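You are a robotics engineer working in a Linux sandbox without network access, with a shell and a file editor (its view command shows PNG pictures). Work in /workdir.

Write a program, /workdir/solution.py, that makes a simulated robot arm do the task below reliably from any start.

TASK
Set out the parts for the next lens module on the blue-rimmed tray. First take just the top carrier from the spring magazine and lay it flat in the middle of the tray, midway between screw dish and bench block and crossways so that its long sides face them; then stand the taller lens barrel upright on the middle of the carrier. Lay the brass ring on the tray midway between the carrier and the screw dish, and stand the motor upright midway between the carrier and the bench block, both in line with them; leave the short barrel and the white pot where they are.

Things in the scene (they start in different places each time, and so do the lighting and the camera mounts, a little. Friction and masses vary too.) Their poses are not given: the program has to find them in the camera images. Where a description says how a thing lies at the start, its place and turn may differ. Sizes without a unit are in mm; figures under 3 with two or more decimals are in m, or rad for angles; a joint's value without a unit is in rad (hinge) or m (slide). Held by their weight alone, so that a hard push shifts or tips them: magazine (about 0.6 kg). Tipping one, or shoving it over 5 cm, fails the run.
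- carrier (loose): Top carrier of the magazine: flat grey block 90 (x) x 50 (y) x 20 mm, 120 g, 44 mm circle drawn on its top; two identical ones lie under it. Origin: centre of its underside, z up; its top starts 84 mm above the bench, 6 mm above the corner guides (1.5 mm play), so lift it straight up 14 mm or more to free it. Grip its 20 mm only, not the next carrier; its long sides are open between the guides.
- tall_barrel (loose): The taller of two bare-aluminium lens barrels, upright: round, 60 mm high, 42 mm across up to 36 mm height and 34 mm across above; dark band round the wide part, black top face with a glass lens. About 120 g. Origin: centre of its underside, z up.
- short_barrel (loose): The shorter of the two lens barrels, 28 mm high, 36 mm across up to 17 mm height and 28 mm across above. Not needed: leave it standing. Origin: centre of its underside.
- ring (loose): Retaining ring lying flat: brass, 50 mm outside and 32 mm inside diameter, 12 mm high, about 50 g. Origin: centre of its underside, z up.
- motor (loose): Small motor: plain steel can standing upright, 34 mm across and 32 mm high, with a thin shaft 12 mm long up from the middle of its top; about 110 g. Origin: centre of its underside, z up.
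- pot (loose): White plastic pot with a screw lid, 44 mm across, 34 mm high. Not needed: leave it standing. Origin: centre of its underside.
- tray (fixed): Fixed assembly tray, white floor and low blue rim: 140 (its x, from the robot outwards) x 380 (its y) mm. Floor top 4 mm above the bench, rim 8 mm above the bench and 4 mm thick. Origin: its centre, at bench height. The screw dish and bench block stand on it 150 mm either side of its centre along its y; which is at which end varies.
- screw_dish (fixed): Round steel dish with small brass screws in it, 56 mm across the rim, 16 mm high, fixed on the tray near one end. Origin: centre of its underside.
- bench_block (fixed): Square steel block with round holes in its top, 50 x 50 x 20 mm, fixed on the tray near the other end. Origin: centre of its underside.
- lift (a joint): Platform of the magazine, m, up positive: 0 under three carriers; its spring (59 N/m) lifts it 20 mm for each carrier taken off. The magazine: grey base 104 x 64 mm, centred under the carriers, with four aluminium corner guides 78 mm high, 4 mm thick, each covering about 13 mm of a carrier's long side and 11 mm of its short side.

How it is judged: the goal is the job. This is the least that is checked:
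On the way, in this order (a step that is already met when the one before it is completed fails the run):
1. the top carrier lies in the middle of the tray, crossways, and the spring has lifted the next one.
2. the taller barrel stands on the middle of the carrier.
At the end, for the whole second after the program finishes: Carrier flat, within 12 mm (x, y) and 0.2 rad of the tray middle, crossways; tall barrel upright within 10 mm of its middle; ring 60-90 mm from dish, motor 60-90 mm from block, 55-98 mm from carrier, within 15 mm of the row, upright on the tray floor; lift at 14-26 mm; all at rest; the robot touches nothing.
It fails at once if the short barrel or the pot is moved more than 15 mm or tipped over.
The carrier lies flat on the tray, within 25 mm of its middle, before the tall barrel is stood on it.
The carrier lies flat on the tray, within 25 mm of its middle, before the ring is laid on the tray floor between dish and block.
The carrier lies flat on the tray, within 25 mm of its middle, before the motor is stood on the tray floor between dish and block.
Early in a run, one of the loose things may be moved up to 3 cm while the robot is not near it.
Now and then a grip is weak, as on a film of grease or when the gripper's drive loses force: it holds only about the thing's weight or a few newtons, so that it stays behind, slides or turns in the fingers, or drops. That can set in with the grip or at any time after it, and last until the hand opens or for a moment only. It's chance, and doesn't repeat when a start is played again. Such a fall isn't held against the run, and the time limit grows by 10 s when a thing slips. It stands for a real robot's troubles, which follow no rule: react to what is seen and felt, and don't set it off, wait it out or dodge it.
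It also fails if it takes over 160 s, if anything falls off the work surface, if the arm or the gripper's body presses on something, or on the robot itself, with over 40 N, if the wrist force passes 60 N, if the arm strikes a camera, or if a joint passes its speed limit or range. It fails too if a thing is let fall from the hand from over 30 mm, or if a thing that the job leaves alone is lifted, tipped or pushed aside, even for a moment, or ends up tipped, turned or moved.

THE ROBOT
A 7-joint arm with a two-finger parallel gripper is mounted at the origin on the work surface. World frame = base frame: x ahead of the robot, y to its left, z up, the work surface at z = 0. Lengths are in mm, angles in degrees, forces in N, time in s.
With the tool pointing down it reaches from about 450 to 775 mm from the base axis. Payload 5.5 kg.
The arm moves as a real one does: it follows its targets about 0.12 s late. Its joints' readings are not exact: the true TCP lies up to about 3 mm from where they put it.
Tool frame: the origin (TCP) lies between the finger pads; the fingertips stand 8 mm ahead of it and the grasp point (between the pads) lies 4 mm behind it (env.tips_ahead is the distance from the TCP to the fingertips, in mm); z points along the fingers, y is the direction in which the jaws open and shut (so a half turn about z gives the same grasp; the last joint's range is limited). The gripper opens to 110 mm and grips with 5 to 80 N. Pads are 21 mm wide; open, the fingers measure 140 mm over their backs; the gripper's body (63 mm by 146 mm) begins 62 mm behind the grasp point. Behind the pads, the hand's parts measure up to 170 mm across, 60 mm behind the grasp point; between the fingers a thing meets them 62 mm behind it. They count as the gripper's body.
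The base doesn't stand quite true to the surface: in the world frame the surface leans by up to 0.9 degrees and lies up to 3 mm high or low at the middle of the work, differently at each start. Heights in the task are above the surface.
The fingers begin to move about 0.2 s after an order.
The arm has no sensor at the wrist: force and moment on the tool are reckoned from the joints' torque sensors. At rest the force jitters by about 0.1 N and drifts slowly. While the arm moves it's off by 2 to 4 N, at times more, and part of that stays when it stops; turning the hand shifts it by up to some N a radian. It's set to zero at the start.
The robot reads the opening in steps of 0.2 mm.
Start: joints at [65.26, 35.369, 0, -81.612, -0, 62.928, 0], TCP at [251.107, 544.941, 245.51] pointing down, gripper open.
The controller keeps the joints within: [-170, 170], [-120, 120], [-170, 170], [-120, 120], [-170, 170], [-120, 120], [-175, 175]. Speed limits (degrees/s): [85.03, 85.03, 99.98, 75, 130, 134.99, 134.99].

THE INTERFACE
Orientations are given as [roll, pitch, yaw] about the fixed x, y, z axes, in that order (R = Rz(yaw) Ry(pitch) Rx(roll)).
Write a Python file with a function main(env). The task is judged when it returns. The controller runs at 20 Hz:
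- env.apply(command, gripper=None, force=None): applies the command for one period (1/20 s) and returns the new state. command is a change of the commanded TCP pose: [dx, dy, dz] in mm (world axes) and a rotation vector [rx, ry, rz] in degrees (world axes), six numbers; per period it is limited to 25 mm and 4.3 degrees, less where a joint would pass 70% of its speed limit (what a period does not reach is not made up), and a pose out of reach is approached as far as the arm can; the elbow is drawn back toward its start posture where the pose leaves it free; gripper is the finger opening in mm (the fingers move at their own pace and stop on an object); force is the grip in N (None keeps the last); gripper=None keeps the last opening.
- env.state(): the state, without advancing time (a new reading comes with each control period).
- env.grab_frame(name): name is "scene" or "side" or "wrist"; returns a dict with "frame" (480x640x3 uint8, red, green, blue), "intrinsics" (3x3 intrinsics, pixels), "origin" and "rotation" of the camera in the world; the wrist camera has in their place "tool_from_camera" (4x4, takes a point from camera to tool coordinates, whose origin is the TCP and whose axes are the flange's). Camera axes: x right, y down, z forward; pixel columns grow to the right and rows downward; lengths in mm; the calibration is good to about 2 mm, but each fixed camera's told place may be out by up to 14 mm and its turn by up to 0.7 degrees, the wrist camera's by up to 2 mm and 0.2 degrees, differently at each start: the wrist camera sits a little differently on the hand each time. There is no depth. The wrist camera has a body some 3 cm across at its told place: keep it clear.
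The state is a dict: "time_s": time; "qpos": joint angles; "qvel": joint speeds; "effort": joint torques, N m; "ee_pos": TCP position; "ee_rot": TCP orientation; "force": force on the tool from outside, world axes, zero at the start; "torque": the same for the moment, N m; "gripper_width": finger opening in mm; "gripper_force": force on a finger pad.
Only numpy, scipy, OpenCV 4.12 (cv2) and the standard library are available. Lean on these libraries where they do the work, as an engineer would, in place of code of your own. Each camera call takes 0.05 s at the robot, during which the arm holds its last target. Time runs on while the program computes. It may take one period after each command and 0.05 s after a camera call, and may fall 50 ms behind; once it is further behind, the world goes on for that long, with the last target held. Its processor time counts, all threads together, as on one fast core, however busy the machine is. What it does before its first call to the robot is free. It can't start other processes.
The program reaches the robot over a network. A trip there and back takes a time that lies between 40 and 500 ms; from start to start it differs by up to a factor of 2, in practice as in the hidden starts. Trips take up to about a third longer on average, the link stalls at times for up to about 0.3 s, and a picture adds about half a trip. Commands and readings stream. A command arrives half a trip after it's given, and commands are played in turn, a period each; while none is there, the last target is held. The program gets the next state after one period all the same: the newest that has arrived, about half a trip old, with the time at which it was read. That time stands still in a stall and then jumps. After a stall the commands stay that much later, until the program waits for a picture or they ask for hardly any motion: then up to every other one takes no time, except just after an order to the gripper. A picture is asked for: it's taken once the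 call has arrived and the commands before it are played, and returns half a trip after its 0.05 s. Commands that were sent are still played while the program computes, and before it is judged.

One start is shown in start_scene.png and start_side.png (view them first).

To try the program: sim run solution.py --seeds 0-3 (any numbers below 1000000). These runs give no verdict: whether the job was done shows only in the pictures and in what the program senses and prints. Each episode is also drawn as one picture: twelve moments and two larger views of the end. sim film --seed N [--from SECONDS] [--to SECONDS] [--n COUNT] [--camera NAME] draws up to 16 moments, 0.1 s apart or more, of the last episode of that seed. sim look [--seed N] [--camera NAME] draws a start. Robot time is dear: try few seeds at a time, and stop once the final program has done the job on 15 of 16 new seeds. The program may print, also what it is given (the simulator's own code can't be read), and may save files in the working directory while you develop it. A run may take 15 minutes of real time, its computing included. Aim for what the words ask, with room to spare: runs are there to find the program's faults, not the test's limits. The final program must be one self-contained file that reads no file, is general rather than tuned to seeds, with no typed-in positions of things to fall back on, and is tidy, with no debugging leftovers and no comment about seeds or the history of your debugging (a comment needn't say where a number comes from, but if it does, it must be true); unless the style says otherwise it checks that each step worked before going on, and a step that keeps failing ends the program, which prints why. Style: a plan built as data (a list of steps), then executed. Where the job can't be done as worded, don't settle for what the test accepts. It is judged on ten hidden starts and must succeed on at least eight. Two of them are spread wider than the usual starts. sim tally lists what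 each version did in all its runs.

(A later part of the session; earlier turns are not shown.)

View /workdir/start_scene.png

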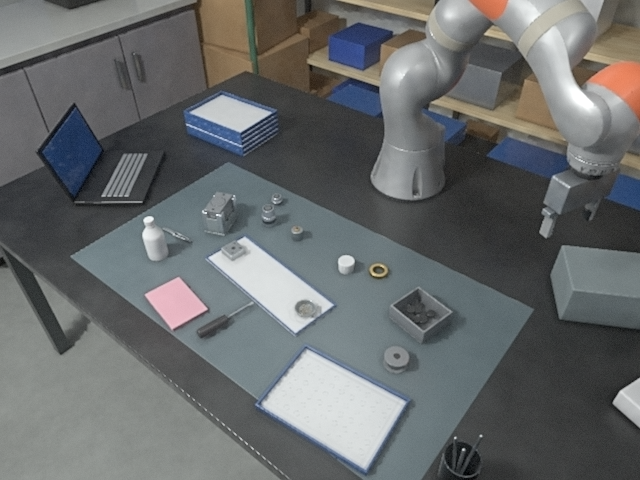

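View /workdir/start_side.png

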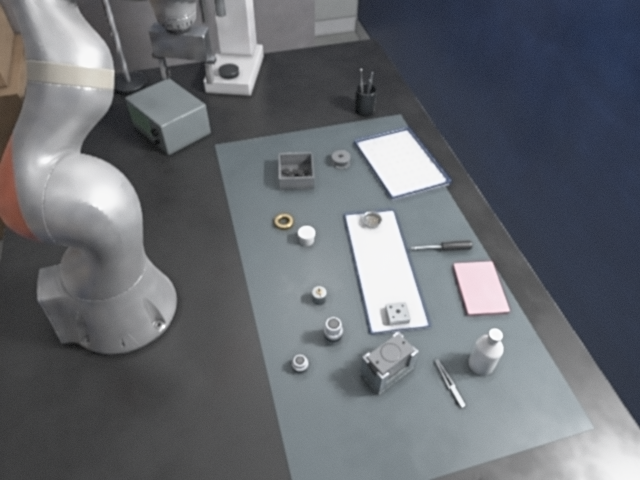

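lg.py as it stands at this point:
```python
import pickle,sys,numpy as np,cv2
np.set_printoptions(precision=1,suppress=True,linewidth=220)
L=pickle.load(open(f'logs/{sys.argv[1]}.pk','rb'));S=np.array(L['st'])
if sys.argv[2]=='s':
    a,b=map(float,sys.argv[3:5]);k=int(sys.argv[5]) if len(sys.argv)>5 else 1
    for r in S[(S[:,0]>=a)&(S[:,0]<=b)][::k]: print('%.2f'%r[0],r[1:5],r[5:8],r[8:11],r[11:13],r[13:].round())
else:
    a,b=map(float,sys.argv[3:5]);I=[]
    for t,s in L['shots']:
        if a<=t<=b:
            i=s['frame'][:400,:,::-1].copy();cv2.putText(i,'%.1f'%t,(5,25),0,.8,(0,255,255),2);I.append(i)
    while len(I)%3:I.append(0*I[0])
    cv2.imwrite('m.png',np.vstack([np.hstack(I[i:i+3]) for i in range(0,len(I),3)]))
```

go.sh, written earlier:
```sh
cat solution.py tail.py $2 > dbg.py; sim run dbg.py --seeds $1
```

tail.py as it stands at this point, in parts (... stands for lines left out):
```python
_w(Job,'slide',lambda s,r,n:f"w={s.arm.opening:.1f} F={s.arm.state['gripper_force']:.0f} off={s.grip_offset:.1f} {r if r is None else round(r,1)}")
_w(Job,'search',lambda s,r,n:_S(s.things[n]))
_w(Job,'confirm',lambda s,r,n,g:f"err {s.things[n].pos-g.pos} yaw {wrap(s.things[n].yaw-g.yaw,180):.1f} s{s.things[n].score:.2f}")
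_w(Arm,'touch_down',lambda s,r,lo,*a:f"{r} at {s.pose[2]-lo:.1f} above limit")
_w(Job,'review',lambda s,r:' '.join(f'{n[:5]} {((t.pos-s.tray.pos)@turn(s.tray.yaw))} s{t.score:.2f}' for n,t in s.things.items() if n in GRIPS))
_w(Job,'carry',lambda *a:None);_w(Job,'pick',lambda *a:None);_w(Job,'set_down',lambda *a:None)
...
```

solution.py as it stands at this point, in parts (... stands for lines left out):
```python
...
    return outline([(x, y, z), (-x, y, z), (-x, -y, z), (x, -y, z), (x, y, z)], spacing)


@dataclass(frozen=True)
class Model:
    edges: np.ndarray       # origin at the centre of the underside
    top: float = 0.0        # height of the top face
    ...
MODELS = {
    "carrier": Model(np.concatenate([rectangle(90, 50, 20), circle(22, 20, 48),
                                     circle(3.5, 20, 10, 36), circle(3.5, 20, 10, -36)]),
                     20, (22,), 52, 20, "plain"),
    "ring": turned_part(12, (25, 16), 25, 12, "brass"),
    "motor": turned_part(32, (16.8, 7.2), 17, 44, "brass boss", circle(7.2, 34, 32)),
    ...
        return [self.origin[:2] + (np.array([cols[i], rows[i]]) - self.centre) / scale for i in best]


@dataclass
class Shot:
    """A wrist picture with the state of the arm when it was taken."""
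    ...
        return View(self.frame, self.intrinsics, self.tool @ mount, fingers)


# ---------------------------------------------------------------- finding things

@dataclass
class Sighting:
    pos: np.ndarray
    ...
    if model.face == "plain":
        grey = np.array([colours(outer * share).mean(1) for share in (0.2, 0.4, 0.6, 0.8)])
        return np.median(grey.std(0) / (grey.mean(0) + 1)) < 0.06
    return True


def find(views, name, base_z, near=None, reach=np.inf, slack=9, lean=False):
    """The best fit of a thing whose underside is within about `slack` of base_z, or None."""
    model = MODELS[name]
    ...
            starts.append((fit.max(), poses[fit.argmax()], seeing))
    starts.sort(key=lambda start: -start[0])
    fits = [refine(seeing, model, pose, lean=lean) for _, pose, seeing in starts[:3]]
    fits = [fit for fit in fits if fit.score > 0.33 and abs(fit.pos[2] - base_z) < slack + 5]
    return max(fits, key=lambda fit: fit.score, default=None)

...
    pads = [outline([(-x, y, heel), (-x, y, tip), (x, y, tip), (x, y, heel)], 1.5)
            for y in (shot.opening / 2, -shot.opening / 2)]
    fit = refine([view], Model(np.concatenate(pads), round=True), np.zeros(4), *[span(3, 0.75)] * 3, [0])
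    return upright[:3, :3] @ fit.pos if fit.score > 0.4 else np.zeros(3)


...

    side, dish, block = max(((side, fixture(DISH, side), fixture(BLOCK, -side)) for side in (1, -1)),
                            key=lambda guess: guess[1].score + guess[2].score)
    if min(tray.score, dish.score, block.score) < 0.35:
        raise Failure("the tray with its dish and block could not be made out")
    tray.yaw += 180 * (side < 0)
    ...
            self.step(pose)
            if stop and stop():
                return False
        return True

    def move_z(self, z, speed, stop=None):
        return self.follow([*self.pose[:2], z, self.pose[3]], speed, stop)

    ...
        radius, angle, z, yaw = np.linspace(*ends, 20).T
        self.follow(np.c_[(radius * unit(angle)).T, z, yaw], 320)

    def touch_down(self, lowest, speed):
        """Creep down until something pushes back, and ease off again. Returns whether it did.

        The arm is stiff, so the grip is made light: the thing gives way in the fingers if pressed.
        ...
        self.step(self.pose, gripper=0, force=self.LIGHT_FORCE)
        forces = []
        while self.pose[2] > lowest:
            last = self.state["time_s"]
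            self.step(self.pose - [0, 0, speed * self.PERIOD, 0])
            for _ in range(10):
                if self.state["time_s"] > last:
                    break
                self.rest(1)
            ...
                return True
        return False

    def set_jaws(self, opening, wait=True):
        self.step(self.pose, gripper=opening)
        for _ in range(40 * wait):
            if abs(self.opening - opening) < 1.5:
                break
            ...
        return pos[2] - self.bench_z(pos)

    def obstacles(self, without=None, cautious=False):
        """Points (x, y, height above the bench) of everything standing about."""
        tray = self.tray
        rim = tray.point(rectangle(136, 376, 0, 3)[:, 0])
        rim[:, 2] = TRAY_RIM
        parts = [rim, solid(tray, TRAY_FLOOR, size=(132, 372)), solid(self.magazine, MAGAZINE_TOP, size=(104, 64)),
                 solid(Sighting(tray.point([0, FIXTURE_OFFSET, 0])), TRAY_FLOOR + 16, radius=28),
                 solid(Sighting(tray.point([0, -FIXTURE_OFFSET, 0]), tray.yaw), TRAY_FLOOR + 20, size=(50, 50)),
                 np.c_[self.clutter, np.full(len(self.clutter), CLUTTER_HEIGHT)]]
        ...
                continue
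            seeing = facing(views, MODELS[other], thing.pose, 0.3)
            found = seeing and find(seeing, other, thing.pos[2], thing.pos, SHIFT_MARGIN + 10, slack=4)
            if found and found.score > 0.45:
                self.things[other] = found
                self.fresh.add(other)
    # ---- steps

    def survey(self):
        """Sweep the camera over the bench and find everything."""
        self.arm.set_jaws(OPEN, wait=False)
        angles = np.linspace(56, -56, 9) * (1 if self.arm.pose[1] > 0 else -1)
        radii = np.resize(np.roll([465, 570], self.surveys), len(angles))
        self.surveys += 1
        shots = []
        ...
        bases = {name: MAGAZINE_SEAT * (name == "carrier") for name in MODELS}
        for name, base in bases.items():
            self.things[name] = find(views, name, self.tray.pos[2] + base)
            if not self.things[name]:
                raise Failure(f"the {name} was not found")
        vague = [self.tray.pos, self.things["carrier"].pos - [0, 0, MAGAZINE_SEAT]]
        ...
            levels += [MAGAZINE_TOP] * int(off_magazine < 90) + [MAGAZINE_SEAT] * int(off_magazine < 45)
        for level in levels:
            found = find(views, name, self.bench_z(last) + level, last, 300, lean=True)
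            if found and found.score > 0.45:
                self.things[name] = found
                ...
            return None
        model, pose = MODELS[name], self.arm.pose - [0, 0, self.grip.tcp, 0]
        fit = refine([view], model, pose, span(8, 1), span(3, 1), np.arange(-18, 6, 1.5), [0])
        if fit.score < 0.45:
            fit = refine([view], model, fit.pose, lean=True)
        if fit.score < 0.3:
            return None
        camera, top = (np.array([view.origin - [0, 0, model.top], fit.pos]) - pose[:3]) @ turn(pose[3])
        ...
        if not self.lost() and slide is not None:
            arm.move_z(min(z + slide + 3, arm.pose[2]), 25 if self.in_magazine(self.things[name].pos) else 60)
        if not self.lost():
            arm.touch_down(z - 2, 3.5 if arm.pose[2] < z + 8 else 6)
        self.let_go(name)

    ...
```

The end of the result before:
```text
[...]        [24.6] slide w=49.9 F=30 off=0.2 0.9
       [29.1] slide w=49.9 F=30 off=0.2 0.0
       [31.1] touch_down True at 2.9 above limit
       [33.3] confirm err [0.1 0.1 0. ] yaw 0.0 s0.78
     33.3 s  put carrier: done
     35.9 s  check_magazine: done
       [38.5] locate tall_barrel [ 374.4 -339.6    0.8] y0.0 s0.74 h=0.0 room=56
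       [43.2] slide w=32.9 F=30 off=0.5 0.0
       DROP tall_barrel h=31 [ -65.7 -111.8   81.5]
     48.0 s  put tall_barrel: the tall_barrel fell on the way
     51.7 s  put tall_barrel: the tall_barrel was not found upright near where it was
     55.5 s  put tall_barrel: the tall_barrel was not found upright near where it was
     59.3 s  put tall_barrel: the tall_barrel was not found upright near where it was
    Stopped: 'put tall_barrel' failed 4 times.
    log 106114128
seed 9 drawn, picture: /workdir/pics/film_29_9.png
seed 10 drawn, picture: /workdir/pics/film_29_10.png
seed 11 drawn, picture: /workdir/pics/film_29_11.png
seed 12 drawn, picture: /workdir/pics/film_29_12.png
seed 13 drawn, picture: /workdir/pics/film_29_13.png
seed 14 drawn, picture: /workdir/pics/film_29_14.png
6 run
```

```bash
cd /workdir; python3 lg.py 129646268 i 49 54; cp m.png a.png;  python3 lg.py 127436050 i 98.5 103.3; cp m.png b.png; python3 lg.py 106114128 i 48 52; python3 -c "
import cv2,numpy as np
cv2.imwrite('m.png',np.vstack([cv2.imread(f)[-400:] for f in ('a.png','b.png','m.png')]))"; python3 lg.py 108899080 s 46.3 47.8
```

View /workdir/m.png

```text
46.31 [486.3 -75.3  71.9 164.2] [ 459.4 -105.5   72.3] [-3.9 -3.2 -3.2] [32.9 30. ] [ -13.   39.   -0. -110.    0.   31.    2.]
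46.36 [491.1 -70.3  72.  164.2] [ 464.  -100.3   72.2] [-4.1 -3.5 -1.6] [32.9 30. ] [ -12.   39.   -0. -109.    0.   32.    3.]
46.41 [495.8 -65.7  72.8 164.2] [468.6 -95.2  72.2] [-5.  -3.9 -3. ] [32.9 30. ] [ -11.   39.   -0. -109.    1.   32.    4.]
46.45 [500.6 -61.3  73.8 164.2] [472.5 -90.8  72.1] [-4.7 -3.5 -2.9] [32.9 30. ] [ -10.   39.   -0. -108.    1.   32.    4.]
46.51 [505.6 -57.1  74.9 164.2] [478.  -84.8  72. ] [-3.5 -3.1 -2.6] [32.9 30. ] [ -10.   40.   -1. -107.    1.   33.    5.]
46.56 [510.7 -53.1  76.  164.2] [482.6 -79.6  71.9] [-3.5 -3.3 -1.7] [32.9 30. ] [  -9.   40.   -1. -107.    1.   33.    6.]
46.61 [515.7 -49.5  77.9 164.2] [487.3 -74.5  72. ] [-5.2 -2.9 -2.3] [32.9 30. ] [  -8.   40.   -1. -106.    1.   34.    7.]
46.66 [520.6 -46.1  80.4 164.2] [492.1 -69.6  72.4] [-4.4 -2.3 -3.5] [32.9 30. ] [  -8.   40.   -1. -105.    1.   34.    7.]
46.68 [525.4 -43.   83.5 164.2] [494.4 -67.3  72.7] [-4.1 -2.3 -3.8] [32.9 30. ] [  -7.   41.   -1. -105.    1.   34.    7.]
46.73 [530.3 -39.6  86.  164.2] [499.2 -62.8  73.6] [-3.  -3.3 -3.3] [32.9 30. ] [  -7.   41.   -1. -104.    1.   35.    8.]
46.78 [535.4 -36.2  88.2 164.2] [504.2 -58.6  74.6] [-4.6 -3.2 -3. ] [32.9 30. ] [  -6.   41.   -1. -104.    1.   35.    9.]
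46.87 [540.4 -32.8  90.4 164.2] [512.5 -52.   77. ] [-4.4 -2.5 -4.5] [32.9 30. ] [  -5.   41.   -1. -102.    1.   36.    9.]
46.90 [545.5 -29.4  92.6 164.2] [515.8 -49.6  78.3] [-4.8 -1.5 -2.8] [32.9 30. ] [  -5.   42.   -1. -102.    1.   37.   10.]
46.93 [550.8 -25.9  94.  164.2] [519.1 -47.3  80. ] [-3.6 -3.  -2.6] [32.9 30. ] [  -5.   42.   -1. -101.    1.   37.   10.]
46.98 [556.3 -22.2  94.8 164.2] [524.  -44.   82.5] [-2.9 -2.8 -2. ] [32.9 30. ] [  -4.   42.   -1. -100.    1.   38.   10.]
47.07 [562.1 -18.3  94.8 164.2] [532.3 -38.4  86.6] [-2.8 -1.8 -2.9] [32.9 30. ] [ -4.  42.  -1. -99.   1.  39.  11.]
47.11 [567.9 -14.4  94.7 164.2] [536.5 -35.6  88.5] [-1.9 -2.6 -2.1] [32.9 30. ] [ -3.  42.  -1. -98.   1.  40.  11.]
47.15 [573.7 -10.5  94.6 164.2] [540.7 -32.8  90.3] [-3.5 -2.2 -0.9] [32.9 30. ] [ -3.  42.  -1. -97.   1.  40.  12.]
47.21 [579.5  -6.6  94.5 164.2] [546.7 -28.7  92.5] [-4.  -2.6 -1.6] [32.9 30. ] [ -2.  43.  -1. -96.   1.  41.  12.]
47.25 [585.4  -2.7  94.4 164.2] [551.2 -25.7  93.5] [-3.9 -3.3 -2.4] [32.9 30. ] [ -2.  43.  -1. -96.   1.  42.  13.]
47.31 [591.2   1.2  94.4 164.2] [557.7 -21.4  94.3] [-3.8 -2.6 -2.1] [32.9 30. ] [ -2.  43.  -1. -94.   1.  42.  13.]
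47.35 [596.9   5.1  94.3 164.2] [562.5 -18.2  94.5] [-3.9 -2.8 -1.6] [32.9 30. ] [ -1.  44.  -1. -93.   1.  43.  13.]
47.40 [601.8   8.4  94.2 164.2] [568.2 -14.3  94.6] [-4.2 -2.3 -1.7] [32.9 30. ] [ -1.  44.  -1. -92.   1.  43.  14.]
47.45 [605.9  11.2  94.2 164.2] [574.  -10.4  94.5] [-3.5 -2.6 -2.7] [32.9 30. ] [ -1.  45.  -1. -91.   1.  44.  14.]
47.51 [609.2  13.4  94.1 164.2] [580.7  -5.9  94.4] [-3.7 -2.6 -3. ] [32.9 30. ] [ -0.  45.  -1. -90.   1.  45.  15.]
47.54 [611.6  15.   94.1 164.2] [584.6  -3.2  94.4] [-4.5 -3.3 -2.6] [32.9 30. ] [  0.  46.  -1. -89.   1.  45.  15.]
47.61 [613.2  16.1  94.1 164.2] [592.3   1.9  94.3] [-4.6 -2.  -1. ] [34.6  0. ] [  1.  47.  -1. -88.   1.  46.  15.]
47.64 [614.   16.6  94.  164.2] [595.9   4.3  94.3] [-3.8 -2.  -1.1] [37.3  0. ] [  1.  47.  -1. -87.   1.  46.  16.]
47.71 [614.   16.6  94.  164.2] [602.2   8.6  94.2] [-4.6 -1.3 -1.2] [39.4  0. ] [  1.  48.  -1. -86.   1.  47.  16.]
47.76 [614.   16.6  94.  164.2] [606.1  11.2  94.1] [-3.  -1.4 -0.6] [39.7  0. ] [  1.  48.  -1. -85.   1.  47.  16.]
```

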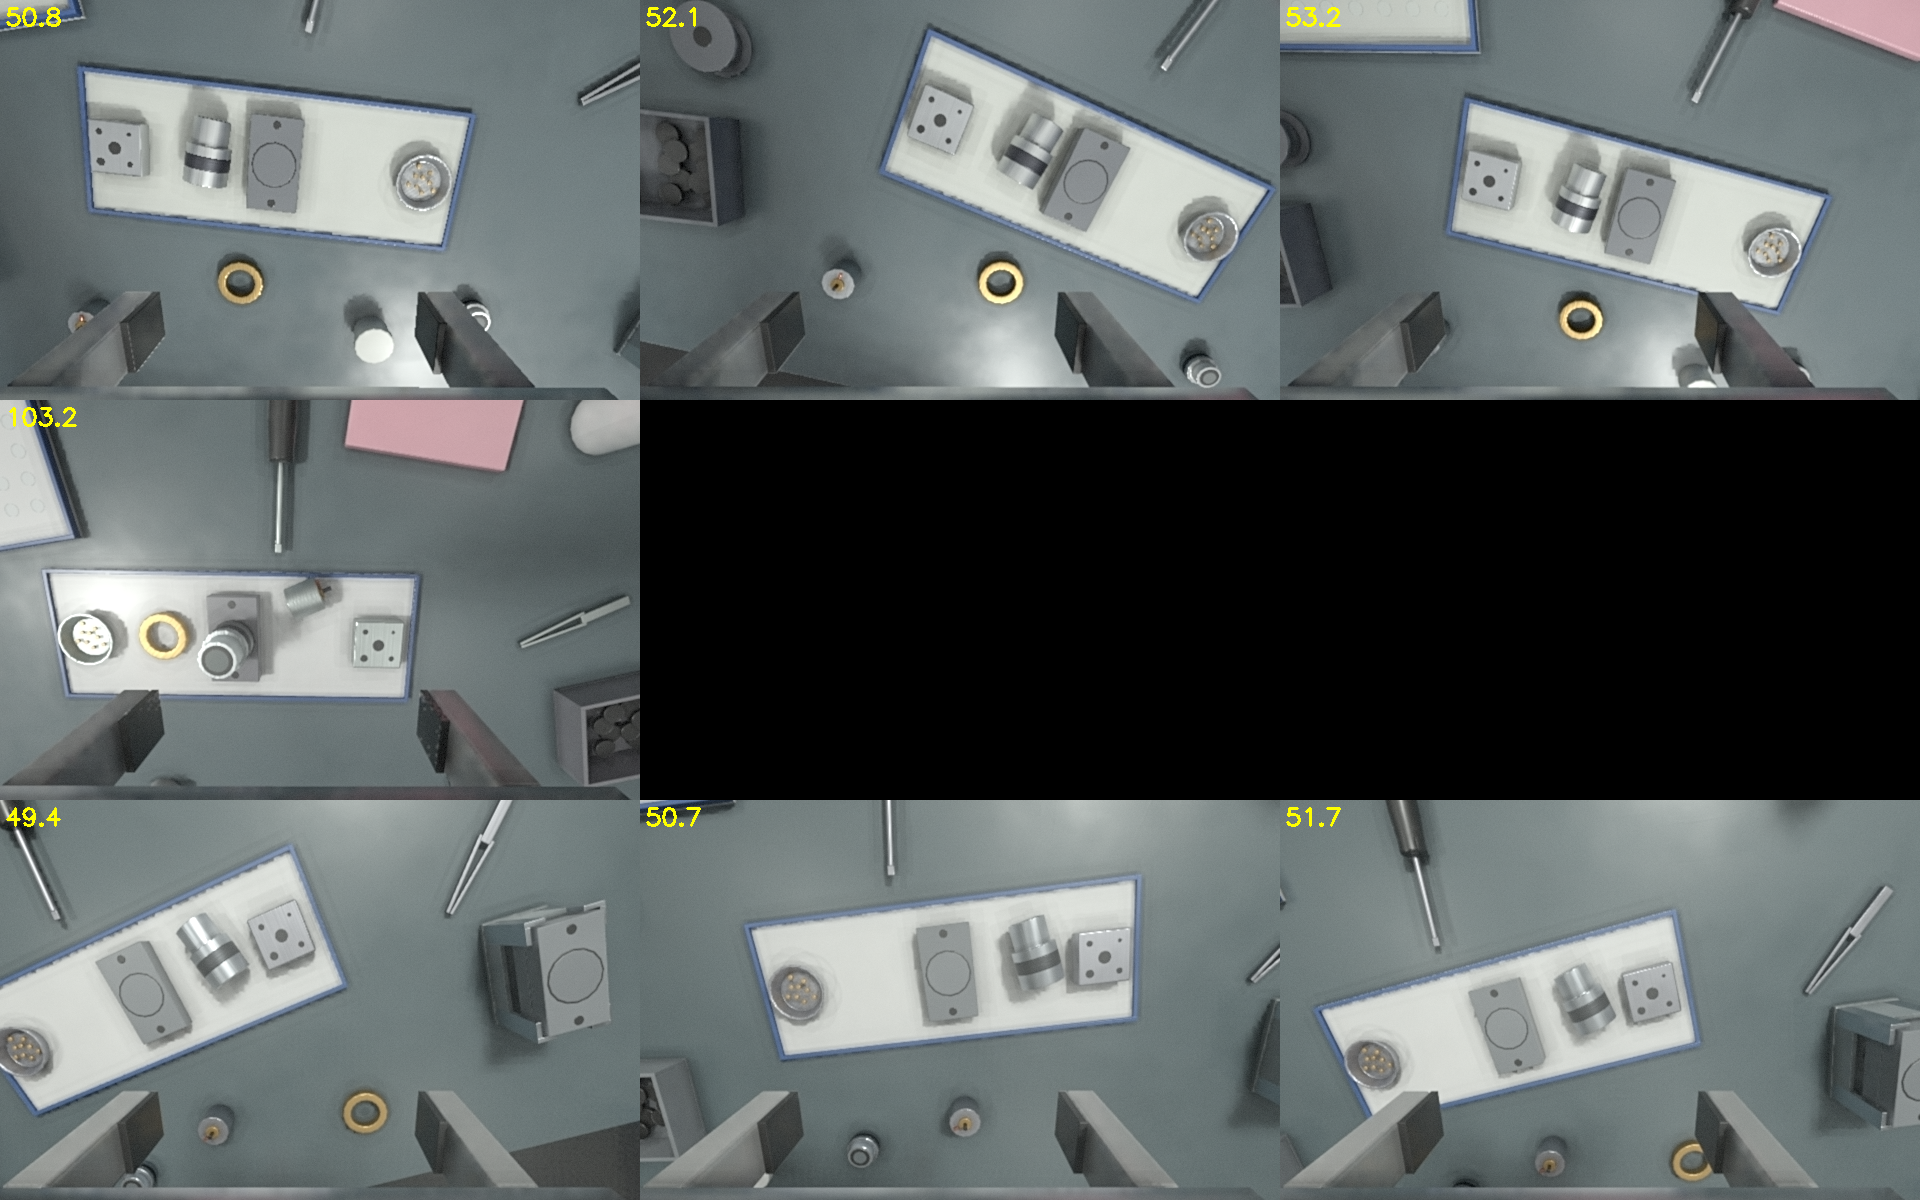

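```bash
cd /workdir; mv logs/* keep/; python3 - <<'E'
s=open('solution.py').read()
def rep(a,b):
    global s
    assert s.count(a)>=1,a
    s=s.replace(a,b)
rep('20, (22,), 52, 20, "plain")','20, (22,), 52, 20)')
rep("def touch_down(self, lowest, speed):","def touch_down(self, lowest):")
rep('''            last = self.state["time_s"]
''','''            last = self.state["time_s"]
            speed = 3.5 if self.pose[2] < lowest + 8 else 6
''')
rep('''            for _ in range(10):
                if self.state["time_s"] > last:''','''            for _ in range(10):     # do not go on blind while the link stalls
                if self.state["time_s"] > last:''')
rep("arm.touch_down(z - 2, 3.5 if arm.pose[2] < z + 8 else 6)","arm.touch_down(z - 2.5 + max((slide or 0) - 4, 0))")
rep("np.roll([465, 570], self.surveys)","np.roll([465, 570 + 40 * self.surveys], self.surveys)")
rep('''            if not self.things[name]:''','''            if not self.things[name] or self.things[name].score < SURE_FIT:''')
rep("found.score > 0.45","found.score > SURE_FIT")
rep("if fit.score < 0.45:","if fit.score < SURE_FIT:")
rep("if fit.score < 0.3:","if fit.score < FAIR_FIT:")
rep("fit.score > 0.33 and","fit.score > FAIR_FIT and")
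rep("block.score) < 0.35:","block.score) < FAIR_FIT:")
rep("if fit.score > 0.4 else","if fit.score > SURE_FIT else")
rep('''@dataclass
class Sighting:''','''FAIR_FIT, SURE_FIT = 0.33, 0.45     # edge scores


@dataclass
class Sighting:''')
rep("finding things\n\nFAIR","finding things\n\nFAIR")
rep('"""Sweep the camera over the bench and find everything."""','"""Sweep the camera over the bench and find everything; a repeated sweep reaches further out."""')
rep("        parts = [rim, solid(tray, TRAY_FLOOR, size=(132, 372)), solid(self.magazine","        parts = [rim, solid(tray, TRAY_FLOOR, size=(132, 372)),\n                 solid(self.magazine")
rep('''        """Points (x, y, height above the bench) of everything standing about."""''','''        """Points (x, y, height above the bench) of everything; if cautious, of where it may have been moved too."""''')
rep('''"""Creep down until something pushes back, and ease off again. Returns whether it did.''','''"""Creep down until something pushes back, at most to `lowest`, and ease off again.''')
rep('''                return True
        return False

    def set_jaws''','''                return

    def set_jaws''')
open('solution.py','w').write(s)
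t=open('tail.py').read().replace('f"{r} at {s.pose[2]-lo:.1f} above limit"','f"{s.pose[2]-lo:.1f} above limit"');open('tail.py','w').write(t)
E
sed -n '/^# -* the arm/,$p' solution.py; awk 'length>120' solution.py
```

```bash
cd /workdir; sh go.sh 100-107 > r1.txt; cat > flt.sh <<'E'
grep -E '^seed.*(ran|stopped)|peaks|  [a-z_ ]+: [^d]|Stopped|All parts|review c|log |search|Trace|Error' $1 | cut -c1-200; grep slide $1 | awk '$NF>1.5 || $4!="F=30"'; grep touch_down $1 | awk '{printf "%s ",$3}'; echo; grep -o 'room=[-0-9]*' $1 | sort -t= -k2 -n | grep -v '=$'| head -4
E
sh flt.sh r1.txt
```

```text
# ---------------------------------------------------------------- the arm

class Arm:
    """Moves the hand, pointing down, through poses (x, y, z, yaw)."""

    PERIOD = 0.05
    TURN_SPEED, REACH_SPEED = 75, 170
    GRIP_FORCE, LIGHT_FORCE = 30, 10

    def __init__(self, env):
        self.env = env
        self.state = env.state()
        self.pose = np.zeros(4)
        self.sync()

    def sync(self):
        """Take the pose the resting arm reports as the commanded one."""
        pos = np.array(self.state["ee_pos"], float)
        self.pose = np.r_[pos, home_yaw(pos) + wrap(self.state["ee_rot"][2] - home_yaw(pos))]

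    @property
    def opening(self):
        return self.state["gripper_width"]

    def step(self, pose, **gripper):
        change = pose - self.pose
        self.state = self.env.apply(np.r_[change[:3], 0, 0, change[3]], **gripper)
        self.pose = np.array(pose, float)

    def rest(self, periods):
        for _ in range(periods):
            self.step(self.pose)

    def arrived(self):
        return (np.linalg.norm(self.state["ee_pos"] - self.pose[:3]) < 0.3
                and abs(wrap(self.state["ee_rot"][2] - self.pose[3])) < 0.3)

    def settle(self):
        """Wait until the readings show the arm at its commanded pose; make up what it falls short by."""
        wanted = self.pose
        for may_correct in (True, False):
            for _ in range(25):
                if self.arrived():
                    return
                self.rest(1)
            self.sync()
            if may_correct:
                self.follow(wanted, 60)

    def follow(self, poses, speed, stop=None):
        """Pass smoothly through the poses. Returns False if stop() cut the move short."""
        poses = np.vstack([self.pose, poses])
        legs = np.diff(poses, axis=0)
        outward = np.diff(np.linalg.norm(poses[:, :2], axis=1))
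        twist = legs[:, 3] - np.diff(bearing(poses.T))
        times = np.r_[0, np.cumsum(np.max([np.linalg.norm(legs[:, :3], axis=1) / speed,
                                           np.maximum(np.abs(legs[:, 3]), np.abs(twist)) / self.TURN_SPEED,
                                           np.abs(outward) / self.REACH_SPEED], axis=0) + 1e-9)]
        ticks = np.arange(-3, times[-1] / self.PERIOD + 4) * self.PERIOD
        track = np.stack([np.interp(ticks, times, axis) for axis in poses.T], -1)
        for pose in ndimage.uniform_filter1d(track, 7, axis=0, mode="nearest")[1:]:
            self.step(pose)
            if stop and stop():
                return False
        return True

    def move_z(self, z, speed, stop=None):
        return self.follow([*self.pose[:2], z, self.pose[3]], speed, stop)

    def travel(self, pose, safe_z):
        """Go to a pose on an arc about the base, rising to safe_z first."""
        if self.pose[2] < safe_z - 1:
            self.move_z(safe_z, 180)
        ends = [(np.hypot(*p[:2]), bearing(p), p[2], p[3]) for p in (self.pose, pose)]
        radius, angle, z, yaw = np.linspace(*ends, 20).T
        self.follow(np.c_[(radius * unit(angle)).T, z, yaw], 320)

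    def touch_down(self, lowest):
        """Creep down until something pushes back, at most to `lowest`, and ease off again.

        The arm is stiff, so the grip is made light: the thing gives way in the fingers if pressed.
        """
        self.settle()
        self.step(self.pose, gripper=0, force=self.LIGHT_FORCE)
        forces = []
        while self.pose[2] > lowest:
            last = self.state["time_s"]
            speed = 3.5 if self.pose[2] < lowest + 8 else 6
            self.step(self.pose - [0, 0, speed * self.PERIOD, 0])
            for _ in range(10):     # do not go on blind while the link stalls
                if self.state["time_s"] > last:
                    break
                self.rest(1)
            forces.append(self.state["force"][2])
            if forces[-1] - min(forces[-12:]) > 3:
                self.step(np.r_[self.pose[:2], self.state["ee_pos"][2] + 0.2, self.pose[3]])
                return

    def set_jaws(self, opening, wait=True):
        self.step(self.pose, gripper=opening)
        for _ in range(40 * wait):
            if abs(self.opening - opening) < 1.5:
                break
            self.rest(1)

    def close_jaws(self):
        """Shut the fingers and wait until they press on something."""
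        self.step(self.pose, gripper=0, force=self.GRIP_FORCE)
        for _ in range(30):
            if self.state["gripper_force"] > 3 or self.opening < 1:
                break
            self.rest(1)
        self.rest(2)

    def shoot(self):
        """A wrist picture, taken at rest."""
        if not self.arrived():
            self.rest(5)
        picture = self.env.grab_frame("wrist")
        self.state = self.env.state()
        if not self.arrived():
            self.settle()
            picture = self.env.grab_frame("wrist")
            self.state = self.env.state()
        tool = np.eye(4)
        tool[:3, :3] = Rotation.from_euler("xyz", self.state["ee_rot"], degrees=True).as_matrix()
        tool[:3, 3] = self.state["ee_pos"]
        return Shot(picture["frame"], np.array(picture["intrinsics"]), np.array(picture["tool_from_camera"]),
                    tool, self.opening)


# ---------------------------------------------------------------- the job

@dataclass(frozen=True)
class Grip:
    width: float        # of the thing between the pads
    tips: float         # height of the fingertips above its underside

    @property
    def tcp(self):
        return self.tips + TIP_DROP


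@dataclass(frozen=True)
class SightLine:
    """A line of sight beside the hand: x = offset + slope * (height above where the thing's top should be)."""
    offset: float
    slope: float


GRIPS = {"carrier": Grip(50, 4.5), "tall_barrel": Grip(34, 40), "ring": Grip(50, 3), "motor": Grip(34, 14)}
JAW_PLAY = 16           # the jaws open this much wider than the thing
SAFE_HEIGHT = 130       # of the TCP above the bench, for moves with an empty hand
SHIFT_MARGIN = 30       # how far a thing may have been moved since it was last seen
TOLERANCE, YAW_TOLERANCE = 5, 5


class Job:
    """What is known of the scene, and the actions that the plan is made of."""

    def __init__(self, env):
        self.arm = Arm(env)
        self.mount_error = np.zeros(3)
        self.things = {}
        self.fresh = set()          # things seen in the latest close look
        self.astray = set()         # things that have fallen and not been seen since
        self.fallen = set()         # things that may lean on something
        self.tray = self.magazine = self.plane = self.clutter = None
        self.surveys = 0
        self.grip = None            # the one in use
        self.grip_offset = 0.0      # of the gripped thing along the hand's x

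    # ---- knowledge of the scene

    def bench_z(self, xy):
        return np.asarray(xy)[..., :2] @ self.plane[:2] + self.plane[2]

    def height_of(self, pos):
        return pos[2] - self.bench_z(pos)

    def obstacles(self, without=None, cautious=False):
        """Points (x, y, height above the bench) of everything; if cautious, of where it may have been moved too."""
        tray = self.tray
        rim = tray.point(rectangle(136, 376, 0, 3)[:, 0])
        rim[:, 2] = TRAY_RIM
        parts = [rim, solid(tray, TRAY_FLOOR, size=(132, 372)),
                 solid(self.magazine, MAGAZINE_TOP, size=(104, 64)),
                 solid(Sighting(tray.point([0, FIXTURE_OFFSET, 0])), TRAY_FLOOR + 16, radius=28),
                 solid(Sighting(tray.point([0, -FIXTURE_OFFSET, 0]), tray.yaw), TRAY_FLOOR + 20, size=(50, 50)),
                 np.c_[self.clutter, np.full(len(self.clutter), CLUTTER_HEIGHT)]]
        for name, thing in self.things.items():
            model = MODELS[name]
            margin = SHIFT_MARGIN * (cautious and name not in self.fresh and not self.on_tray(thing.pos))
            shape = dict(radius=model.radius + margin) if model.round else dict(size=(90, 50))
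            if name != without:
                parts.append(solid(thing, self.height_of(thing.pos) + model.height, **shape))
        return np.concatenate(parts)

    def on_tray(self, pos):
        return np.all(np.abs((pos[:2] - self.tray.pos[:2]) @ turn(self.tray.yaw)[:2, :2]) < [70, 190])

    def floor_z(self, xy):
        return self.bench_z(xy) + TRAY_FLOOR * self.on_tray(xy)

    def in_magazine(self, pos):
        return self.height_of(pos) > MAGAZINE_SEAT - 10

    def look(self, pose):
        self.arm.travel(pose, min(pose[2], self.bench_z(pose) + SAFE_HEIGHT))
        return self.arm.shoot().view(self.mount_error)

    def hover_pose(self, name, pos, yaw):
        z = max(pos[2] + MODELS[name].top + 60, self.bench_z(pos) + SAFE_HEIGHT)
        return np.r_[pos[:2], z, yaw]

    def look_closely(self, name, pos, yaw):
        """Two views of a place, the second from straight above it."""
        above = self.hover_pose(name, pos, yaw)
        sides = [above + np.r_[side * 75 * unit(yaw + 90), 45, 0] for side in (1, -1)]
        return [self.look(min(sides, key=lambda p: abs(np.hypot(*p[:2]) - 560))), self.look(above)]

    def update_neighbours(self, views, name):
        """Find again the other things on the bench that these views show."""
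        self.fresh = set()
        for other, thing in self.things.items():
            if other == name or self.on_tray(thing.pos):
                continue
            seeing = facing(views, MODELS[other], thing.pose, 0.3)
            found = seeing and find(seeing, other, thing.pos[2], thing.pos, SHIFT_MARGIN + 10, slack=4)
            if found and found.score > SURE_FIT:
                self.things[other] = found
                self.fresh.add(other)

    # ---- steps

    def survey(self):
        """Sweep the camera over the bench and find everything; a repeated sweep reaches further out."""
        self.arm.set_jaws(OPEN, wait=False)
        angles = np.linspace(56, -56, 9) * (1 if self.arm.pose[1] > 0 else -1)
        radii = np.resize(np.roll([465, 570 + 40 * self.surveys], self.surveys), len(angles))
        self.surveys += 1
        shots = []
        for angle, radius in zip(angles, radii):
            self.arm.travel(np.r_[radius * unit(angle), 320, 180 + angle], SAFE_HEIGHT)
            shots.append(self.arm.shoot())
        self.mount_error = find_mount_error(shots)
        views = [shot.view(self.mount_error) for shot in shots]
        self.tray, block = find_tray(views)
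        bases = {name: MAGAZINE_SEAT * (name == "carrier") for name in MODELS}
        for name, base in bases.items():
            self.things[name] = find(views, name, self.tray.pos[2] + base)
            if not self.things[name] or self.things[name].score < SURE_FIT:
                raise Failure(f"the {name} was not found")
        vague = [self.tray.pos, self.things["carrier"].pos - [0, 0, MAGAZINE_SEAT]]
        sharp = [block.pos - [0, 0, TRAY_FLOOR]] + [t.pos for name, t in self.things.items() if name != "carrier"]
        self.plane = fit_plane(vague + sharp, [0.4] * len(vague) + [1] * len(sharp))
        self.magazine = self.things["carrier"]
        self.clutter = np.zeros((0, 2))
        self.clutter = find_clutter(views, self.obstacles())

    def check_magazine(self):
        """The spring must have brought the next carrier up to the top."""
        seat = self.magazine.pos
        view = self.look(self.hover_pose("carrier", seat + [0, 0, 50], home_yaw(seat)))
        if not find([view], "carrier", seat[2], seat, 40, slack=3):
            raise Failure("no carrier has come up to the top of the magazine")

    def put(self, thing, on, towards=None):
        """Fetch a thing, set it down at its goal and see that it is there."""
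        self.locate(thing)
        goal = self.goal(on, towards)
        if self.misplacement(thing, goal):
            self.pick(thing)
            self.carry(thing, goal)
            self.set_down(thing, goal.pos[2], self.slide(thing))
            self.confirm(thing, goal)

    def review(self):
        """Look over the finished tray, and put back whatever has been knocked out of place since."""
        centre = self.tray.pos[:2]
        inward = -30 * unit(bearing(centre))
        sides = sorted((self.tray.point([0, y, 0])[:2] + inward for y in (-40, 40)),
                       key=lambda xy: gap(xy, self.arm.pose))
        views = [self.look(np.r_[xy, self.bench_z(xy) + 190, home_yaw(centre)]) for xy in sides]
        self.things["carrier"] = refine(views, MODELS["carrier"], self.things["carrier"].pose,
                                        span(9, 1.5), span(9, 1.5), [0], span(8, 2))
        if self.things["carrier"].score < 0.25 or self.misplacement("carrier", self.goal("tray"), 2):
            raise Failure("the carrier is no longer in its place under the barrel")
        for action, details in PLAN:
            if action == "put" and (name := details["thing"]) != "carrier":
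                goal = self.goal(details["on"], details.get("towards"))
                found = find(views, name, goal.pos[2], goal.pos, 40, slack=4)
                self.things[name] = found or self.things[name]
                if not found or self.misplacement(name, goal, 1.5):
                    self.put(**details)

    # ---- parts of a step

    def goal(self, on, towards=None):
        """Where a thing's underside is to go."""
        carrier = self.things["carrier"].pos
        if on == "carrier":
            return Sighting(np.r_[carrier[:2], self.floor_z(carrier) + MODELS["carrier"].top])
        xy = self.tray.pos[:2]
        if towards:
            fixture = self.tray.point([0, {"screw_dish": 1, "bench_block": -1}[towards] * FIXTURE_OFFSET, 0])
            xy = (carrier[:2] + fixture[:2]) / 2
        return Sighting(np.r_[xy, self.floor_z(xy)], self.tray.yaw)

    def misplacement(self, name, goal, leniency=1):
        """What is wrong with the thing's pose, or None."""
        thing = self.things[name]
        if gap(thing.pos, goal.pos) > TOLERANCE * leniency or abs(thing.pos[2] - goal.pos[2]) > 10:
            return f"the {name} is {np.linalg.norm(thing.pos - goal.pos):.0f} mm from its place"
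        if not MODELS[name].round and abs(wrap(thing.yaw - goal.yaw, 180)) > YAW_TOLERANCE * leniency:
            return f"the {name} lies askew"
        return None

    def plan_grip(self, name):
        """The grip and the hand's yaw for a thing, and the room left; the grip is shallower where it is tight."""
        thing, usual = self.things[name], GRIPS[name]
        obstacles = self.obstacles(without=name)
        preferred = self.arm.pose[3] if gap(self.arm.pose, thing.pos) < 45 else home_yaw(thing.pos)
        options = []
        for extra in (0, 3, 6):
            grip = Grip(usual.width, min(usual.tips + extra, MODELS[name].top - 5))
            tips, opening = self.height_of(thing.pos) + grip.tips, grip.width + JAW_PLAY
            if MODELS[name].round:
                yaw, room = roomiest_yaw(obstacles, thing.pos, tips, opening, preferred)
            else:
                yaw = home_yaw(thing.pos) + wrap(thing.yaw - home_yaw(thing.pos), 180)
                room = np.inf if self.in_magazine(thing.pos) else hand_room(obstacles, thing.pos, yaw, tips, opening)
            options.append((grip, yaw, room))
        return max(options, key=lambda option: min(option[2], 2))

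    def locate(self, name):
        """Measure a thing's pose from close by, after a search if it is not where it was."""
        self.arm.set_jaws(OPEN, wait=False)
        if name in self.astray or not self.measure(name):
            self.search(name)
            if not self.measure(name):
                raise Failure(f"the {name} could not be made out from close by")

    def measure(self, name):
        thing = self.things[name]
        views = self.look_closely(name, thing.pos, self.plan_grip(name)[1])
        found = find(views, name, thing.pos[2], thing.pos, 70, lean=name in self.fallen)
        if found:
            floor = self.floor_z(found.pos)
            found.pos[2] = floor if found.pos[2] < floor + 1.5 else found.pos[2]
            self.things[name] = found
            if name == "carrier" and abs(self.height_of(found.pos) - MAGAZINE_SEAT) < 7:
                self.magazine = found
            self.update_neighbours(views, name)
        return found

    def search(self, name):
        """Look for a thing from higher up, around the place where it was last known to be."""
        last = self.things[name].pos
        radius, views = np.clip(np.hypot(*last[:2]) - 20, 480, 660), []
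        for swing, outward in ((-8, 0), (8, 0), (0, 50)):
            angle = bearing(last) + swing
            views.append(self.look(np.r_[(radius + outward) * unit(angle), 240, 180 + angle]))
        self.fallen.add(name)
        levels = [TRAY_FLOOR, TRAY_FLOOR + 20]
        if name == "carrier":
            off_magazine = gap(last, self.magazine.pos)
            levels += [MAGAZINE_TOP] * int(off_magazine < 90) + [MAGAZINE_SEAT] * int(off_magazine < 45)
        for level in levels:
            found = find(views, name, self.bench_z(last) + level, last, 300, lean=True)
            if found and found.score > SURE_FIT:
                self.things[name] = found
                self.astray.discard(name)
                return
        raise Failure(f"the {name} was not found upright near where it was")

    def pick(self, name):
        """Grip a thing, lift it free and see that it came along."""
        arm, thing = self.arm, self.things[name]
        self.grip, yaw, room = self.plan_grip(name)
        if room < -3:
            raise Failure(f"there is no room for the fingers beside the {name}")
        opening = self.grip.width + JAW_PLAY - 2 * np.clip(6 - room, 0, 4)
        arm.set_jaws(opening, wait=False)
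        arm.follow(self.hover_pose(name, thing.pos, yaw), 150)
        arm.set_jaws(opening)
        z = thing.pos[2] + self.grip.tcp
        unloaded = arm.state["force"][2]

        def blocked():
            return arm.state["force"][2] - unloaded > 12

        if not (arm.move_z(thing.pos[2] + MODELS[name].top + TIP_DROP + 4, 130, blocked)
                and arm.move_z(z, 40, blocked)):
            self.rise(name)
            raise Failure(f"the hand met something on its way down to the {name}")
        arm.settle()
        arm.close_jaws()
        line = self.sight_line(name)
        closed_to = arm.opening
        if abs(closed_to - self.grip.width) > 4 or not line:
            self.let_go(name)
            raise Failure(f"the {name} is not properly in the fingers, which closed to {closed_to:.0f} mm")
        self.grip_offset = line.offset
        arm.move_z(z + 10 + 20 * self.in_magazine(thing.pos), 45)
        slide = self.slide(name)
        if slide is None or slide > 2.5 or arm.state["gripper_force"] < arm.LIGHT_FORCE:
            self.set_down(name, thing.pos[2], slide)
            raise Failure(f"the grip on the {name} gave way as it was lifted")

    def sight_line(self, name):
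        """The line on which the camera sees the top of the gripped thing, or None if it does not."""
        view = self.arm.shoot().view(self.mount_error)
        if self.lost():
            return None
        model, pose = MODELS[name], self.arm.pose - [0, 0, self.grip.tcp, 0]
        fit = refine([view], model, pose, span(8, 1), span(3, 1), np.arange(-18, 6, 1.5), [0])
        if fit.score < SURE_FIT:
            fit = refine([view], model, fit.pose, lean=True)
        if fit.score < FAIR_FIT:
            return None
        camera, top = (np.array([view.origin - [0, 0, model.top], fit.pos]) - pose[:3]) @ turn(pose[3])
        slope = (top[0] - camera[0]) / (top[2] - camera[2])
        return SightLine(top[0] - slope * top[2], slope)

    def slide(self, name):
        """How far the gripped thing has moved since the grip, taken as a slide down; None if it is out of sight."""
        line = self.sight_line(name)
        return line and abs((self.grip_offset - line.offset) / line.slope)

    def lost(self):
        return self.arm.opening < self.grip.width - 5

    def carry(self, name, goal):
        """Bring the gripped thing to above its goal."""
        arm, grip, model = self.arm, self.grip, MODELS[name]
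        if model.round:
            yaw, _ = roomiest_yaw(self.obstacles(without=name), goal.pos, self.height_of(goal.pos) + grip.tips,
                                  grip.width + JAW_PLAY, arm.pose[3])
        else:
            yaw = home_yaw(goal.pos) + wrap(goal.yaw - home_yaw(goal.pos), 180)
        end = goal.pos[:2] - self.grip_offset * unit(yaw)
        route = low_route(self.obstacles(without=name, cautious=True), arm.pose, end, model, grip)
        route[:, 2] += self.bench_z(route) + grip.tcp
        along = np.r_[0, np.cumsum(gap(route[1:], route[:-1]) + 1e-6)]
        poses = np.c_[route, np.interp(along, along[[0, -1]], [arm.pose[3], yaw])]
        risen = poses[0, 2] < arm.pose[2] + 3 or arm.move_z(poses[0, 2], 90, self.lost)
        if not (risen and arm.follow(poses, 140, self.lost)):
            self.things[name] = Sighting(np.r_[arm.state["ee_pos"][:2], self.bench_z(arm.pose)], arm.pose[3])
            self.astray.add(name)
            self.let_go(name)
            raise Failure(f"the {name} fell on the way")

    def set_down(self, name, base_z, slide):
        """Lower the gripped thing until it stands on something at about base_z, and let go."""
        arm = self.arm
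        z = base_z + self.grip.tcp
        self.things[name] = Sighting(np.r_[arm.pose[:2], base_z], arm.pose[3])
        if not self.lost() and slide is not None:
            arm.move_z(min(z + slide + 3, arm.pose[2]), 25 if self.in_magazine(self.things[name].pos) else 60)
        if not self.lost():
            arm.touch_down(z - 2.5 + max((slide or 0) - 4, 0))
        self.let_go(name)

    def let_go(self, name):
        self.arm.set_jaws(self.grip.width + JAW_PLAY)
        self.rise(name)

    def rise(self, name):
        self.arm.move_z(max(self.hover_pose(name, self.things[name].pos, 0)[2], self.arm.pose[2]), 130)
        self.arm.set_jaws(OPEN, wait=False)

    def confirm(self, name, goal):
        view = self.arm.shoot().view(self.mount_error)
        found = find([view], name, goal.pos[2], goal.pos, 40, slack=4)
        if not found:
            raise Failure(f"the {name} is not to be seen at its place")
        ray = found.pos + [0, 0, MODELS[name].top] - view.origin
        found.pos += ray / ray[2] * (goal.pos[2] - found.pos[2])
        self.things[name] = found
        if problem := self.misplacement(name, goal):
            raise Failure(problem)


PLAN = [
    ("survey", {}),
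    ("put", dict(thing="carrier", on="tray")),
    ("check_magazine", {}),
    ("put", dict(thing="tall_barrel", on="carrier")),
    ("put", dict(thing="ring", on="tray", towards="screw_dish")),
    ("put", dict(thing="motor", on="tray", towards="bench_block")),
    ("review", {}),
]
ATTEMPTS = 4


def main(env):
    job = Job(env)
    for action, details in PLAN:
        label = " ".join([action, *details.values()][:2])
        for _ in range(ATTEMPTS):
            try:
                getattr(job, action)(**details)
                print(f"{job.arm.state['time_s']:5.1f} s  {label}: done")
                break
            except Failure as failure:
                print(f"{job.arm.state['time_s']:5.1f} s  {label}: {failure}")
        else:
            print(f"Stopped: '{label}' failed {ATTEMPTS} times.")
            return
    job.arm.settle()
    print("All parts are set out.")
```

```text
seed 100: ran (90.1 s, 6.77 s of it while the program computed)
  peaks (forces smoothed over 0.04 s; joint_speed as a share of its limit): {'wrist_N': 18.16, 'joint_speed': 0.5}
       [88.4] review carri [-0.2 -0.4  8.1] s0.49 ring [ 0.2 76.   4.5] s0.81 motor [ -0.9 -74.6   7.5] s0.65 tall_ [-0.2  0.4 25.7] s0.70
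    All parts are set out.
    log 118934554
seed 101: ran (91.57 s, 6.28 s of it while the program computed)
  peaks (forces smoothed over 0.04 s; joint_speed as a share of its limit): {'wrist_N': 16.74, 'joint_speed': 0.51}
       [89.9] review carri [0.8 0.3 5.4] s0.54 ring [ 0.9 73.   3.9] s0.86 motor [  0.6 -77.4   4.8] s0.64 tall_ [ 0.7  0.7 24. ] s0.68
    All parts are set out.
    log 134743894
seed 102: ran (87.56 s, 5.72 s of it while the program computed)
  peaks (forces smoothed over 0.04 s; joint_speed as a share of its limit): {'wrist_N': 18.53, 'joint_speed': 0.47}
       [85.9] review carri [ 0.7 -0.2  5.4] s0.58 ring [ 1.6 74.9  5.2] s0.83 motor [ -0.2 -76.3   4. ] s0.66 tall_ [ 0.5 -0.8 23.7] s0.70
    All parts are set out.
    log 114698734
seed 103: ran (91.68 s, 5.6 s of it while the program computed)
  peaks (forces smoothed over 0.04 s; joint_speed as a share of its limit): {'wrist_N': 21.54, 'joint_speed': 0.51}
       [90.1] review carri [-1.2  0.2  4.4] s0.54 ring [ 0.5 75.3  2. ] s0.84 motor [ -1.2 -74.4   4.3] s0.64 tall_ [-1.4  0.1 22.7] s0.70
    All parts are set out.
    log 117866137
seed 104: ran (93.72 s, 6.58 s of it while the program computed)
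  peaks (forces smoothed over 0.04 s; joint_speed as a share of its limit): {'wrist_N': 20.43, 'joint_speed': 0.47}
       [92.0] review carri [0.3 0.6 4.6] s0.53 ring [ 0.6 75.3  3.1] s0.81 motor [ -0.8 -76.6   5.5] s0.67 tall_ [-0.1  1.4 23.3] s0.74
    All parts are set out.
    log 130331973
seed 105: ran (88.48 s, 6.46 s of it while the program computed)
  peaks (forces smoothed over 0.04 s; joint_speed as a share of its limit): {'wrist_N': 18.48, 'joint_speed': 0.5}
       [86.8] review carri [-0.7 -0.2  6.5] s0.48 ring [-0.6 74.3  2.2] s0.82 motor [ -0.6 -76.8   4.5] s0.65 tall_ [-1.1  0.  24. ] s0.69
    All parts are set out.
    log 106670948
seed 106: ran (94.12 s, 6.85 s of it while the program computed)
  peaks (forces smoothed over 0.04 s; joint_speed as a share of its limit): {'wrist_N': 14.42, 'joint_speed': 0.5}
     86.9 s  put motor: the motor is not to be seen at its place
       [92.5] review carri [0.2 0.  4.3] s0.54 ring [ 0.2 73.2  2. ] s0.80 motor [ -1.  -74.6   3.3] s0.67 tall_ [ 0.2 -0.4 21.3] s0.74
    All parts are set out.
    log 121084955
seed 107: ran (90.4 s, 6.17 s of it while the program computed)
  peaks (forces smoothed over 0.04 s; joint_speed as a share of its limit): {'wrist_N': 18.73, 'joint_speed': 0.5}
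       [88.7] review carri [-1.5 -0.4  5.8] s0.58 ring [-0.9 72.8  4.2] s0.88 motor [ -1.4 -74.5   5. ] s0.69 tall_ [-1.  -0.2 23.8] s0.71
    All parts are set out.
    log 120925013
       [31.5] slide w=49.9 F=30 off=-0.6 2.0
       [82.5] slide w=33.2 F=30 off=2.0 6.4
       [62.4] slide w=48.6 F=30 off=0.8 1.8
       [31.4] slide w=49.9 F=30 off=-0.0 3.3
       [66.5] slide w=49.6 F=30 off=0.4 1.9
       [80.8] slide w=33.4 F=24 off=1.2 0.0
       [84.2] slide w=33.4 F=24 off=1.2 1.0
       [63.6] slide w=49.4 F=30 off=1.6 1.6
2.9 2.4 -0.2 2.5 2.7 3.0 -0.1 5.8 4.0 -0.1 2.5 3.1 5.7 2.8 1.4 1.6 3.9 2.4 2.2 2.2 4.7 3.0 -0.1 3.6 3.7 2.7 2.2 3.2 3.8 3.8 1.0 3.0 
room=18
room=19
room=19
room=20
```

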